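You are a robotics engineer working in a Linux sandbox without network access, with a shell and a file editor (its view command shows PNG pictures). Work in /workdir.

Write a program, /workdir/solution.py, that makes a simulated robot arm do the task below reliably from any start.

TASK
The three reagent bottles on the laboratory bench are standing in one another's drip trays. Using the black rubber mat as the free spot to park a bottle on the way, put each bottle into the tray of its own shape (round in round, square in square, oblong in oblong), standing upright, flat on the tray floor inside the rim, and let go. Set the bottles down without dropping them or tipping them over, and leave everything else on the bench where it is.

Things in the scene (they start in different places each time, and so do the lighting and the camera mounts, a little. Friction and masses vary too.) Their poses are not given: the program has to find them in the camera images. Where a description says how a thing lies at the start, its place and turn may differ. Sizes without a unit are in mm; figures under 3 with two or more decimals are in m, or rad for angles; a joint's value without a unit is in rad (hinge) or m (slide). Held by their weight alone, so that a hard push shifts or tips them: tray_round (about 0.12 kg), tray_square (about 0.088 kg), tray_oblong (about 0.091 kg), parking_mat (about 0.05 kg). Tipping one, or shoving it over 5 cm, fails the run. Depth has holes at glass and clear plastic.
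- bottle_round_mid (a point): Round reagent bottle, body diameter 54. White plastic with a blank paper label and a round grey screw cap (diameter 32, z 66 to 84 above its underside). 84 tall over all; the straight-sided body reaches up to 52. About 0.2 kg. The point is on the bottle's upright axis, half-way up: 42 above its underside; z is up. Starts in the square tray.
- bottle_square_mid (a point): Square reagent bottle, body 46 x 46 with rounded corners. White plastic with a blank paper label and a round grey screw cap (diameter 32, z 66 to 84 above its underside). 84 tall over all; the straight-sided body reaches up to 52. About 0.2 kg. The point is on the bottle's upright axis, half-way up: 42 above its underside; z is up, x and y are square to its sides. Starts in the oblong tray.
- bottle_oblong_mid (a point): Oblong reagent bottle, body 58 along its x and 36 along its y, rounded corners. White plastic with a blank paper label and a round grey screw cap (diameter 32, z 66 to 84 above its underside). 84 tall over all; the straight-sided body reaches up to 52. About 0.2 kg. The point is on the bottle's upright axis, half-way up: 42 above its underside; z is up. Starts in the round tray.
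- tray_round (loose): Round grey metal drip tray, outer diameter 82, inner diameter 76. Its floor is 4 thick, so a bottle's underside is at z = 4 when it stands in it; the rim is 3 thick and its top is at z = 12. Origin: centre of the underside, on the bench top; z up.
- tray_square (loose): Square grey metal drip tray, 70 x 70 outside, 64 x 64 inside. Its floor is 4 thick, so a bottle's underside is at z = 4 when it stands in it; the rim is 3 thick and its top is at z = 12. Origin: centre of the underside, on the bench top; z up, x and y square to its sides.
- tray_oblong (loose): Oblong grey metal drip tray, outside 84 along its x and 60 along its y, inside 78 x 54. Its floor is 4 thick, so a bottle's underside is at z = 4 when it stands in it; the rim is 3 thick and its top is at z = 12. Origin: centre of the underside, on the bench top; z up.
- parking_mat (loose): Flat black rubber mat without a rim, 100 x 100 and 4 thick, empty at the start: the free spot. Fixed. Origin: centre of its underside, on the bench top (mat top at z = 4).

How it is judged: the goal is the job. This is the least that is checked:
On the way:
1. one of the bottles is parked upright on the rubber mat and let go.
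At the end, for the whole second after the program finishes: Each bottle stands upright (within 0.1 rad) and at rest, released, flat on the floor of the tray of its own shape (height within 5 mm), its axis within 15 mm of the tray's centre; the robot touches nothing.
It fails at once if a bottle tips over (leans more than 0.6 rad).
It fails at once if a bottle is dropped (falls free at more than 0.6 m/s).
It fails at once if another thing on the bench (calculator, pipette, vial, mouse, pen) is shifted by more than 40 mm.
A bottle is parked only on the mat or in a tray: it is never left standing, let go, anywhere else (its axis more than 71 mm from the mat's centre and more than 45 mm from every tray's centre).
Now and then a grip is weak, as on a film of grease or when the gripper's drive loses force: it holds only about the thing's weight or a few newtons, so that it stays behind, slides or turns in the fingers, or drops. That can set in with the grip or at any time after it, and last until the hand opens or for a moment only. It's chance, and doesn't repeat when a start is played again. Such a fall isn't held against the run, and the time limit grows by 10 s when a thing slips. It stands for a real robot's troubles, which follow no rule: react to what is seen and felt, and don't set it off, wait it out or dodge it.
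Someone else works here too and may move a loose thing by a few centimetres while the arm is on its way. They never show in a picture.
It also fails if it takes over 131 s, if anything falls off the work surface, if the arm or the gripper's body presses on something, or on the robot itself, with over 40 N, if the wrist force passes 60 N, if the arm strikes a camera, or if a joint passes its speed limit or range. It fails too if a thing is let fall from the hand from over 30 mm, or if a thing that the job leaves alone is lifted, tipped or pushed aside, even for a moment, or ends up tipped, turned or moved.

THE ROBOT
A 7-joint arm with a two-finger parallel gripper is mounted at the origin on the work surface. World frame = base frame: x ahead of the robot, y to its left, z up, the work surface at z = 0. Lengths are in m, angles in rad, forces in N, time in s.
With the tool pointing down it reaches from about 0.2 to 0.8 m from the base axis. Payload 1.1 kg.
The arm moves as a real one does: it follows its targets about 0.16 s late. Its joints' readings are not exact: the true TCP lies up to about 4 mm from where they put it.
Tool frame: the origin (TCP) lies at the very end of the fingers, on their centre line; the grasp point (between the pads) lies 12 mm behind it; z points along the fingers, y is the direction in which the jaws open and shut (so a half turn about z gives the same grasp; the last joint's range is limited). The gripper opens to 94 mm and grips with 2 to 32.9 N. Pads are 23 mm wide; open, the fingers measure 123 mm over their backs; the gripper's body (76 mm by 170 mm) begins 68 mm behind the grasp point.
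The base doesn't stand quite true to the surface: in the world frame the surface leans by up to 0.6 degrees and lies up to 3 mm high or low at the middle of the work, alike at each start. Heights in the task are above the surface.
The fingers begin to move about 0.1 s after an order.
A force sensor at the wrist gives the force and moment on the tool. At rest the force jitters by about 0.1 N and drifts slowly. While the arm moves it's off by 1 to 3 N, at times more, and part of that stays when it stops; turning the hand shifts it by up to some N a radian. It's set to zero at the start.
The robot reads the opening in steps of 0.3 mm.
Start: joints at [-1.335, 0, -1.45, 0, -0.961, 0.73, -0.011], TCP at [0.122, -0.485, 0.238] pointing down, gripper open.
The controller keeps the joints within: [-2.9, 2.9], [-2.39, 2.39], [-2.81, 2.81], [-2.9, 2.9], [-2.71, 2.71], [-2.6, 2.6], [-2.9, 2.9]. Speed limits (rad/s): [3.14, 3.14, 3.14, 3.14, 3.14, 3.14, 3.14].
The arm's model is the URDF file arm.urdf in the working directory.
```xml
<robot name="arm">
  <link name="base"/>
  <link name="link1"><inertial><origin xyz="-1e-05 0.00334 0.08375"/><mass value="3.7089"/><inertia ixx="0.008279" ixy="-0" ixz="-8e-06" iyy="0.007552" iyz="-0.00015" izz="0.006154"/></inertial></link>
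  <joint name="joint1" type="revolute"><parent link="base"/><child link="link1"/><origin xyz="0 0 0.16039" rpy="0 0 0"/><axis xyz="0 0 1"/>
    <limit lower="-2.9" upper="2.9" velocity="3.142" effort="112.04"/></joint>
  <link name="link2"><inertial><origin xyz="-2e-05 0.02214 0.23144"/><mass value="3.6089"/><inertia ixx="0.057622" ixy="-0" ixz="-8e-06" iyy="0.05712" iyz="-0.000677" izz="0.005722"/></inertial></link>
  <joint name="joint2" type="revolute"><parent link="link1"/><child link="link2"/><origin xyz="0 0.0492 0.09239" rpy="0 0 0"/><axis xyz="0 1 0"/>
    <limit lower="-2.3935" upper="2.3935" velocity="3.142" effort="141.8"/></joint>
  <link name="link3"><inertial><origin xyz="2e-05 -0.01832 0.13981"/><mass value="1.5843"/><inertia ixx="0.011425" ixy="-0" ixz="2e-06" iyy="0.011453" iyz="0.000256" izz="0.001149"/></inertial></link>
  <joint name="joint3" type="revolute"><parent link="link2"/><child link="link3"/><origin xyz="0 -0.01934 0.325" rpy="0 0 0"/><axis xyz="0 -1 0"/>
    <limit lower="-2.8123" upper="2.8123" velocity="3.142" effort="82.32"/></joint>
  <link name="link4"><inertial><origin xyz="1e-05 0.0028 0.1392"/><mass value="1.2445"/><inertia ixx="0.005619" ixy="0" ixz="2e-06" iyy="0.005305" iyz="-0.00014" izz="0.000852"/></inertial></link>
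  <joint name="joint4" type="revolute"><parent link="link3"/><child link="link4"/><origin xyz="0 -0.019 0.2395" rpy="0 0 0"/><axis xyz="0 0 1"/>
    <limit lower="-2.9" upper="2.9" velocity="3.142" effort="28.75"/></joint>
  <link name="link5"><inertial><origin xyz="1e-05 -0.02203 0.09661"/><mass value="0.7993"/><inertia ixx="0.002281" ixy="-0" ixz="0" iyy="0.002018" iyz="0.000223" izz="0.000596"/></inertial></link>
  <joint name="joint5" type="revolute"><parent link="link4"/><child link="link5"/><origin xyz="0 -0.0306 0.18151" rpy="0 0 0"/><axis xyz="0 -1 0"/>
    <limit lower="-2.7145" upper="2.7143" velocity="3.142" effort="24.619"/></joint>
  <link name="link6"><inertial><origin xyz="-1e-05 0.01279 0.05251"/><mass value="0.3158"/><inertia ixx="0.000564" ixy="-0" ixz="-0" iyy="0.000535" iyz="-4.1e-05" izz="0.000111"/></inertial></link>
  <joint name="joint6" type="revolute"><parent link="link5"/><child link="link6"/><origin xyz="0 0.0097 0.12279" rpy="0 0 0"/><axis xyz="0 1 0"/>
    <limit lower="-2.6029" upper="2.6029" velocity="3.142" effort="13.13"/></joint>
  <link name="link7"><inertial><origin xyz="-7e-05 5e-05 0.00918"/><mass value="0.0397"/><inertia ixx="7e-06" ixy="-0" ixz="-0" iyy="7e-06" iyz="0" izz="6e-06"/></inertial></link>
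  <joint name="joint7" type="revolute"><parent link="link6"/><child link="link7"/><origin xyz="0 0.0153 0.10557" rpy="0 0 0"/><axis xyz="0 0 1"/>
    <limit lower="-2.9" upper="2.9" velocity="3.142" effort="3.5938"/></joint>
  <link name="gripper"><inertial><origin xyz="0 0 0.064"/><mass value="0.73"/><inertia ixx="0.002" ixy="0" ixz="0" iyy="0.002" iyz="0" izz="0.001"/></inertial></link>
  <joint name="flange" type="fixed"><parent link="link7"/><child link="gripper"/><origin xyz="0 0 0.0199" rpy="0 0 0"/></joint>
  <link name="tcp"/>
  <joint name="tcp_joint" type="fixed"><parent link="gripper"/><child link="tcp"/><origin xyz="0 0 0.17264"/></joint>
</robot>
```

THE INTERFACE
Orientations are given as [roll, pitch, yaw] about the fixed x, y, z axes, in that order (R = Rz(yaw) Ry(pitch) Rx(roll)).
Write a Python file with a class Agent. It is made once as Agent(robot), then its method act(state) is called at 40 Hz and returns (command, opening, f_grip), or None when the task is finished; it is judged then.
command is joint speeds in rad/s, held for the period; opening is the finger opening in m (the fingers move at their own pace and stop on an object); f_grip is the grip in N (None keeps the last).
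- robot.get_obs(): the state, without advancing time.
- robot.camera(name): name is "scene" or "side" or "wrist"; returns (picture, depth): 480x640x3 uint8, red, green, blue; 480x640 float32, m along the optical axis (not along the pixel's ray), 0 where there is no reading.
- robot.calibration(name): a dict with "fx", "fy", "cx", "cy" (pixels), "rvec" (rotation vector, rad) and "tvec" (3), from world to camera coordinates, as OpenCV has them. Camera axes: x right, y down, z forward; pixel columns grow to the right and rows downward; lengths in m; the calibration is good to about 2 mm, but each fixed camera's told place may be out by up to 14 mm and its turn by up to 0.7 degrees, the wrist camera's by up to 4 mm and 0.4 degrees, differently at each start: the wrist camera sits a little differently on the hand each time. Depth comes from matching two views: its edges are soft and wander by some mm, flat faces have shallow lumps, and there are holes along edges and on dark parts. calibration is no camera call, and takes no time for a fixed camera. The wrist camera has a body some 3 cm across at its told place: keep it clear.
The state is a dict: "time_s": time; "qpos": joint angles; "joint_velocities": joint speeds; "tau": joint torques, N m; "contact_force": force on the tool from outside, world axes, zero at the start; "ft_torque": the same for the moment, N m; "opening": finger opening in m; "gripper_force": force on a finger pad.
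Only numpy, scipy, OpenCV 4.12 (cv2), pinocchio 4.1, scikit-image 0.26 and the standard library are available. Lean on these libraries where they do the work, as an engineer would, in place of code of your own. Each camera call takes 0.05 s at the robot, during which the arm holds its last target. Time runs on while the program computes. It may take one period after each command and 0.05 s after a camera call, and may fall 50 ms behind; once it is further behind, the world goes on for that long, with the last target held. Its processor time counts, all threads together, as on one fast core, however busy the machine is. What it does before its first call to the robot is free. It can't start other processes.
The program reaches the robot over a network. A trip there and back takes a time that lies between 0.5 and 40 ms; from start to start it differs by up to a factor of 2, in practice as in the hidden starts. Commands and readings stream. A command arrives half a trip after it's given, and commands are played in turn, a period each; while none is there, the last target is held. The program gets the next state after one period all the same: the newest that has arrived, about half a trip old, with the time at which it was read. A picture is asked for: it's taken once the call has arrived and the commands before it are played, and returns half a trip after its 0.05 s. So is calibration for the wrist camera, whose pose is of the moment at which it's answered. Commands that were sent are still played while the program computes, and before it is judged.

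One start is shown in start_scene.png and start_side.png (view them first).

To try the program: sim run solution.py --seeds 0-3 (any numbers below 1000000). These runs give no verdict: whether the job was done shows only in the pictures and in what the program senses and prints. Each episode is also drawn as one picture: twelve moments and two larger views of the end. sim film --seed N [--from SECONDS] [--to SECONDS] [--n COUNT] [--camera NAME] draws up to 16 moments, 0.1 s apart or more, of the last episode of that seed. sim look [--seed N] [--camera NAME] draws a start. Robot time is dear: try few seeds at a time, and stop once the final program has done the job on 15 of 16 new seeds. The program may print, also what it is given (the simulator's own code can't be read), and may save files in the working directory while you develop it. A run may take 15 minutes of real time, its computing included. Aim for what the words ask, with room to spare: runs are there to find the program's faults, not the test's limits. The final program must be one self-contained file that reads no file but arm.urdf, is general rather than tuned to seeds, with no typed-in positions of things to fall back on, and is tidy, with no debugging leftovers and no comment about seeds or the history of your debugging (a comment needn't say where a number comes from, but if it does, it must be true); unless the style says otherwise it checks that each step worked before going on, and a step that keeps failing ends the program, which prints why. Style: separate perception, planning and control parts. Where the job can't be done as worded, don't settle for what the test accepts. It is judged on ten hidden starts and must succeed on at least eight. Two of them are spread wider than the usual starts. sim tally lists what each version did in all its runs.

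```bash
cd /workdir; ls -la; sim --help; cat arm.urdf | head -5; nproc; python3 -V
```

View /workdir/start_scene.png

View /workdir/start_side.png

```text
total 860
drwxr-xr-x  3 agent agent   4096 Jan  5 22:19 .
drwxr-xr-x 23 root  root    4096 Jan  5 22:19 ..
-rw-r--r--  1 agent agent   3451 Jan  1  1970 arm.urdf
drwxr-xr-x  2 agent agent   4096 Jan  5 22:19 pics
-rw-r--r--  1 agent agent 411246 Jan  1  1970 start_scene.png
-rw-r--r--  1 agent agent 446673 Jan  1  1970 start_side.png
usage: sim [-h] {run,look,film,tally} ...

positional arguments:
  {run,look,film,tally}

options:
  -h, --help            show this help message and exit
<robot name="arm">
  <link name="base"/>
  <link name="link1"><inertial><origin xyz="-1e-05 0.00334 0.08375"/><mass value="3.7089"/><inertia ixx="0.008279" ixy="-0" ixz="-8e-06" iyy="0.007552" iyz="-0.00015" izz="0.006154"/></inertial></link>
  <joint name="joint1" type="revolute"><parent link="base"/><child link="link1"/><origin xyz="0 0 0.16039" rpy="0 0 0"/><axis xyz="0 0 1"/>
    <limit lower="-2.9" upper="2.9" velocity="3.142" effort="112.04"/></joint>
4
Python 3.13.15
```

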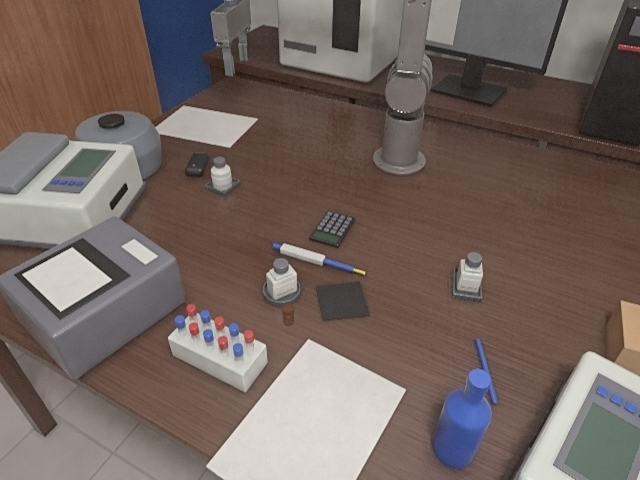

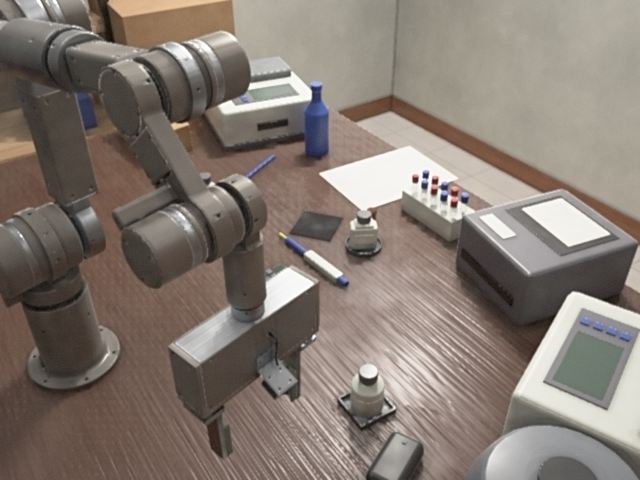

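```bash
cd /workdir; for c in run look film tally; do sim $c --help; done; ls pics; sim tally; for s in 1 2 3 4; do sim look --seed $s; done
```

```text
usage: sim run [-h] [--seeds SEEDS] [--film] program

positional arguments:
  program

options:
  -h, --help     show this help message and exit
  --seeds SEEDS
  --film
usage: sim look [-h] [--seed SEED] [--camera CAMERA]

options:
  -h, --help       show this help message and exit
  --seed SEED
  --camera CAMERA
usage: sim film [-h] [--seed SEED] [--from START] [--to STOP] [--n N]
                [--camera CAMERA]

options:
  -h, --help       show this help message and exit
  --seed SEED
  --from START
  --to STOP
  --n N
  --camera CAMERA
usage: sim tally [-h] [program]

positional arguments:
  program

options:
  -h, --help  show this help message and exit
no runs yet
picture: /workdir/pics/look_1.png
picture: /workdir/pics/look_2.png
picture: /workdir/pics/look_3.png
picture: /workdir/pics/look_4.png
```

View /workdir/pics/look_1.png

View /workdir/pics/look_2.png

View /workdir/pics/look_3.png

View /workdir/pics/look_4.png

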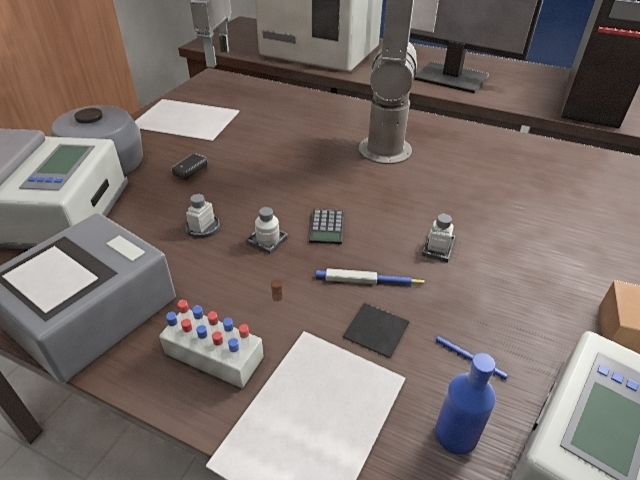

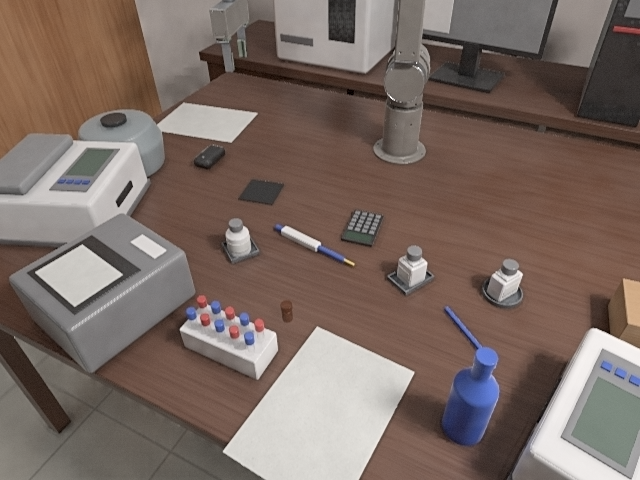

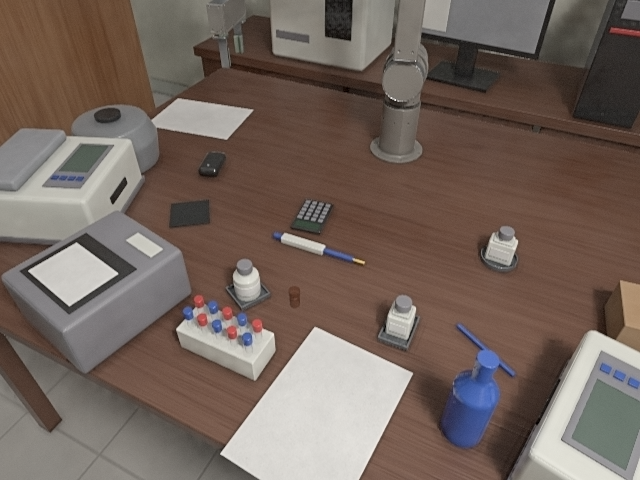

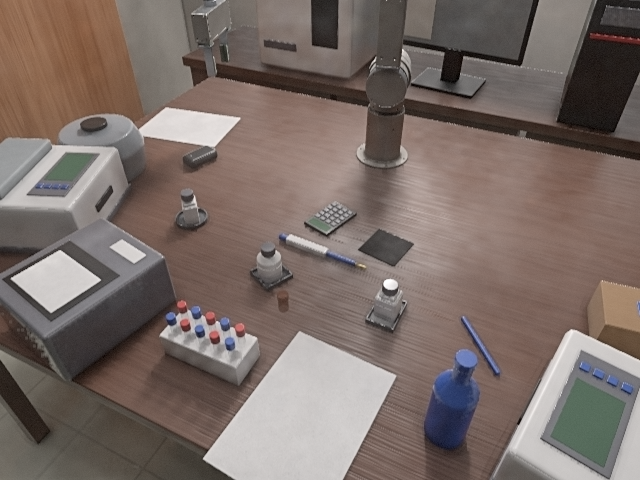

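```bash
cd /workdir; mkdir -p data dev; cat > dev/grab0.py <<'E'
import numpy as np, pickle, time, os, glob
class Agent:
    def __init__(s, robot):
        s.r=robot
    def act(s, st):
        d={'st':st}
        for n in ('scene','side','wrist'):
            im,de=s.r.camera(n); d[n]=(im,de,s.r.calibration(n)); print(n,d[n][2], s.r.get_obs()['time_s'])
        print(st)
        k=len(glob.glob('/workdir/data/start_*.pkl'))
        pickle.dump(d,open(f'/workdir/data/start_{time.time_ns()}.pkl','wb'))
        return None
E
sim run dev/grab0.py --seeds 0-3; ls data
```

```text
seed 0: ran (1.46 s)
  peaks (forces smoothed over 0.04 s; joint_speed as a share of its limit): {'wrist_N': 0.02, 'joint_speed': 0.0}
  printed:
    scene {'fx': 486.29057699892576, 'fy': 486.29057699892576, 'cx': 315.55835251253677, 'cy': 235.00514541226585, 'rvec': array([ 1.30255684,  2.15325106, -0.9621144 ]), 'tvec': array([ 0.22557565, -0.2445003 ,  1.48897083])} 0.05
    side {'fx': 639.6607278285964, 'fy': 639.6607278285964, 'cx': 314.4693718674944, 'cy': 239.30831297076026, 'rvec': array([ 2.09331596, -0.62800062,  0.32830126]), 'tvec': array([-0.43634942,  0.19707395,  1.15494745])} 0.1083
    wrist {'fx': 405.98013398769353, 'fy': 405.98013398769353, 'cx': 321.99791291245765, 'cy': 245.25941901398838, 'rvec': array([-0.37941915,  3.04986384,  0.4521264 ]), 'tvec': array([0.02082521, 0.4395638 , 0.54123322])} 0.1583
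    {'time_s': 0.0, 'qpos': array([-1.33450714e+00,  9.75378858e-04, -1.45150849e+00,  9.25104473e-05,
           -9.61323905e-01,  7.29588119e-01, -1.04901357e-02]), 'joint_velocities': array([-0.00205388, -0.00087095, -0.00179721,  0.00012973,  0.000875  ,
            0.00373302,  0.00029699]), 'tau': array([ 2.64160692e-02, -2.03270188e+01,  2.05461100e+01, -4.38146724e-01,
            1.35367297e+00, -3.78106082e-03,  1.46103182e-02]), 'contact_force': array([0., 0., 0.]), 'ft_torque': array([-0.00150987, -0.00097664, -0.00227108]), 'gripper_force': 0.0, 'opening': 0.09387}
seed 1: ran (1.46 s)
  peaks (forces smoothed over 0.04 s; joint_speed as a share of its limit): {'wrist_N': 0.02, 'joint_speed': 0.0}
  printed:
    scene {'fx': 486.29057699892576, 'fy': 486.29057699892576, 'cx': 315.55835251253677, 'cy': 235.00514541226585, 'rvec': array([ 1.32858463,  2.12082512, -0.96404809]), 'tvec': array([ 0.21157099, -0.26712748,  1.46354911])} 0.05
    side {'fx': 639.6607278285964, 'fy': 639.6607278285964, 'cx': 314.4693718674944, 'cy': 239.30831297076026, 'rvec': array([ 2.09246425, -0.66989884,  0.31146021]), 'tvec': array([-0.42768314,  0.21554038,  1.15484666])} 0.1083
    wrist {'fx': 405.98013398769353, 'fy': 405.98013398769353, 'cx': 321.99791291245765, 'cy': 245.25941901398838, 'rvec': array([-0.37941915,  3.04986384,  0.4521264 ]), 'tvec': array([0.02082392, 0.43956382, 0.54123261])} 0.1583
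    {'time_s': 0.0, 'qpos': array([-1.33450082e+00,  9.81170778e-04, -1.45151730e+00,  8.62196360e-05,
           -9.61322119e-01,  7.29604836e-01, -1.05026275e-02]), 'joint_velocities': array([-0.00175425, -0.00011   ,  0.00211199,  0.0019023 ,  0.0011322 ,
            0.00217773,  0.00088401]), 'tau': array([ 2.85500571e-02, -2.03111399e+01,  2.05537436e+01, -4.19244674e-01,
            1.36781769e+00,  2.31754811e-03,  1.43616974e-02]), 'contact_force': array([0., 0., 0.]), 'ft_torque': array([ 0.00224112, -0.00512759,  0.00151705]), 'gripper_force': 0.0, 'opening': 0.09387}
seed 2: ran (1.46 s)
  peaks (forces smoothed over 0.04 s; joint_speed as a share of its limit): {'wrist_N': 0.02, 'joint_speed': 0.0}
  printed:
    scene {'fx': 486.29057699892576, 'fy': 486.29057699892576, 'cx': 315.55835251253677, 'cy': 235.00514541226585, 'rvec': array([ 1.31835031,  2.15098805, -0.99271094]), 'tvec': array([ 0.24297193, -0.26694049,  1.48799971])} 0.05
    side {'fx': 639.6607278285964, 'fy': 639.6607278285964, 'cx': 314.4693718674944, 'cy': 239.30831297076026, 'rvec': array([ 2.10866719, -0.64896396,  0.34672927]), 'tvec': array([-0.44849351,  0.21890947,  1.15615955])} 0.1083
    wrist {'fx': 405.98013398769353, 'fy': 405.98013398769353, 'cx': 321.99791291245765, 'cy': 245.25941901398838, 'rvec': array([-0.37941915,  3.04986384,  0.4521264 ]), 'tvec': array([0.02081857, 0.43956445, 0.54123396])} 0.1583
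    {'time_s': 0.0, 'qpos': array([-1.33449232e+00,  9.81387098e-04, -1.45151324e+00,  9.19210954e-05,
           -9.61328995e-01,  7.29609906e-01, -1.04984157e-02]), 'joint_velocities': array([ 0.00127238,  0.00070751,  0.00112764, -0.00136405,  0.00087926,
            0.00113225,  0.00025064]), 'tau': array([ 2.61296078e-02, -2.03257149e+01,  2.05300113e+01, -4.38319926e-01,
            1.35802316e+00, -2.70338268e-03, -2.56521943e-03]), 'contact_force': array([0., 0., 0.]), 'ft_torque': array([ 0.00056442,  0.00294461, -0.00160375]), 'gripper_force': 0.0, 'opening': 0.09387}
seed 3: ran (1.46 s)
  peaks (forces smoothed over 0.04 s; joint_speed as a share of its limit): {'wrist_N': 0.02, 'joint_speed': 0.0}
  printed:
    scene {'fx': 486.29057699892576, 'fy': 486.29057699892576, 'cx': 315.55835251253677, 'cy': 235.00514541226585, 'rvec': array([ 1.32105385,  2.14898075, -0.98570395]), 'tvec': array([ 0.24800028, -0.26664066,  1.48625748])} 0.05
    side {'fx': 639.6607278285964, 'fy': 639.6607278285964, 'cx': 314.4693718674944, 'cy': 239.30831297076026, 'rvec': array([ 2.09731294, -0.64369453,  0.3552751 ]), 'tvec': array([-0.43158034,  0.20295247,  1.13529215])} 0.1
    wrist {'fx': 405.98013398769353, 'fy': 405.98013398769353, 'cx': 321.99791291245765, 'cy': 245.25941901398838, 'rvec': array([-0.37941915,  3.04986384,  0.4521264 ]), 'tvec': array([0.02082305, 0.43956389, 0.54123262])} 0.1583
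    {'time_s': 0.0, 'qpos': array([-1.33449845e+00,  9.80249943e-04, -1.45151955e+00,  9.12028785e-05,
           -9.61313613e-01,  7.29601506e-01, -1.04964228e-02]), 'joint_velocities': array([ 2.02838115e-04,  1.11190582e-03, -5.04632192e-04, -8.86979035e-04,
           -1.13431379e-04, -6.24273195e-04, -1.65658230e-05]), 'tau': array([ 4.22508272e-02, -2.03189341e+01,  2.05383015e+01, -4.52821372e-01,
            1.35761034e+00,  6.51312761e-03,  1.76756911e-02]), 'contact_force': array([0., 0., 0.]), 'ft_torque': array([-0.00149156, -0.00207354, -0.00317081]), 'gripper_force': 0.0, 'opening': 0.09387}
4 run
start_1799187955343824718.pkl
start_1799187955345773849.pkl
start_1799187955360116549.pkl
start_1799187955607677386.pkl
```

```bash
cd /workdir; cat > dev/v0.py <<'E'
import numpy as np, pickle, glob, cv2, pinocchio as pin
np.set_printoptions(precision=4,suppress=True)
m=pin.buildModelFromUrdf('arm.urdf'); D=m.createData()
def cloud(de,c):
    R=cv2.Rodrigues(c['rvec'])[0]; v,u=np.mgrid[:480,:640]
    P=np.stack([(u-c['cx'])/c['fx']*de,(v-c['cy'])/c['fy']*de,de],-1)
    return (P-c['tvec'])@R, R, -R.T@c['tvec']
outs=[]
for f in sorted(glob.glob('data/start_*')):
    d=pickle.load(open(f,'rb'))
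    pin.framesForwardKinematics(m,D,d['st']['qpos']); T=D.oMf[m.getFrameId('tcp')]
    rows=[]
    for n in ('scene','side','wrist'):
        im,de,c=d[n]; P,R,o=cloud(de,c); print(n,o,R[2])
        if n=='wrist': print(T, T.rotation.T@(o-T.translation), T.rotation.T@R.T)
        h=cv2.applyColorMap(np.clip((P[...,2]+.02)/.14*255,0,255).astype(np.uint8),cv2.COLORMAP_TURBO); h[de==0]=0
        rows.append(np.hstack([im[...,::-1],h]))
        if n=='scene':
            top=np.zeros((550,800,3),np.uint8); ok=de>0; p=P[ok]; col=im[ok][:,::-1]; o=np.argsort(p[:,2]); 
            for dx in (0,1):
              for dy in (0,1):
                i=((p[o,0]+.1)*500).astype(int)+dx; j=((p[o,1]+.8)*500).astype(int)+dy; k=(i>=0)&(i<550)&(j>=0)&(j<800)&(p[o,2]>-.05); top[i[k],j[k]]=col[o][k]
            for r in (.2,.4,.6,.8): cv2.circle(top,(400,50),int(r*500),(0,255,0))
            outs.append(top)
cv2.imwrite('pics/a.png',np.vstack(rows)); cv2.imwrite('pics/b.png',np.vstack([np.hstack(outs[:2]),np.hstack(outs[2:])]))
E
python3 dev/v0.py
```

View /workdir/pics/a.png

View /workdir/pics/b.png

```text
scene [1.2653 0.3853 0.7714] [-0.6709 -0.3516 -0.6529]
side [-0.0985 -0.9252  0.8485] [ 0.4659  0.6715 -0.5762]
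wrist [ 0.1612 -0.555   0.3905] [-0.07    0.2814 -0.957 ]
  R =
   -0.244315     0.969696 -0.000342246
    0.969694     0.244315   0.00181108
  0.00183981  0.000110599    -0.999998
  p =  0.122092 -0.484397  0.237678
 [-0.0778  0.0207 -0.153 ] [[-0.0006  0.9576  0.2882]
 [-1.     -0.0008  0.0007]
 [ 0.0009 -0.2882  0.9576]]
scene [1.2671 0.3716 0.7732] [-0.6718 -0.3461 -0.6549]
side [-0.1176 -0.916   0.8145] [ 0.4726  0.6759 -0.5654]
wrist [ 0.1612 -0.555   0.3905] [-0.07    0.2814 -0.957 ]
  R =
   -0.244307     0.969698 -0.000338572
    0.969696     0.244307   0.00179282
  0.00182121  0.000109687    -0.999998
  p =   0.12209 -0.484404  0.237676
 [-0.0778  0.0207 -0.153 ] [[-0.0006  0.9576  0.2882]
 [-1.     -0.0008  0.0007]
 [ 0.0009 -0.2882  0.9576]]
scene [1.2547 0.3536 0.7475] [-0.6885 -0.3192 -0.6512]
side [-0.0971 -0.9341  0.8253] [ 0.4529  0.6837 -0.5722]
wrist [ 0.1612 -0.555   0.3905] [-0.07    0.2814 -0.957 ]
  R =
    -0.24431     0.969697 -0.000345838
    0.969695      0.24431   0.00180188
  0.00183177  0.000104861    -0.999998
  p =  0.122086 -0.484401  0.237676
 [-0.0778  0.0207 -0.153 ] [[-0.0006  0.9576  0.2882]
 [-1.     -0.0008  0.0007]
 [ 0.0009 -0.2882  0.9576]]
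scene [1.2486 0.3726 0.7936] [-0.674  -0.3336 -0.6591]
side [-0.0969 -0.9475  0.8099] [ 0.4527  0.6928 -0.5613]
wrist [ 0.1612 -0.555   0.3905] [-0.07    0.2814 -0.957 ]
  R =
  -0.244292    0.969702 -0.00033284
     0.9697    0.244293  0.00177463
 0.00180217 0.000110775   -0.999998
  p =  0.122087 -0.484408  0.237683
 [-0.0778  0.0207 -0.153 ] [[-0.0006  0.9576  0.2883]
 [-1.     -0.0008  0.0007]
 [ 0.0009 -0.2883  0.9576]]
```

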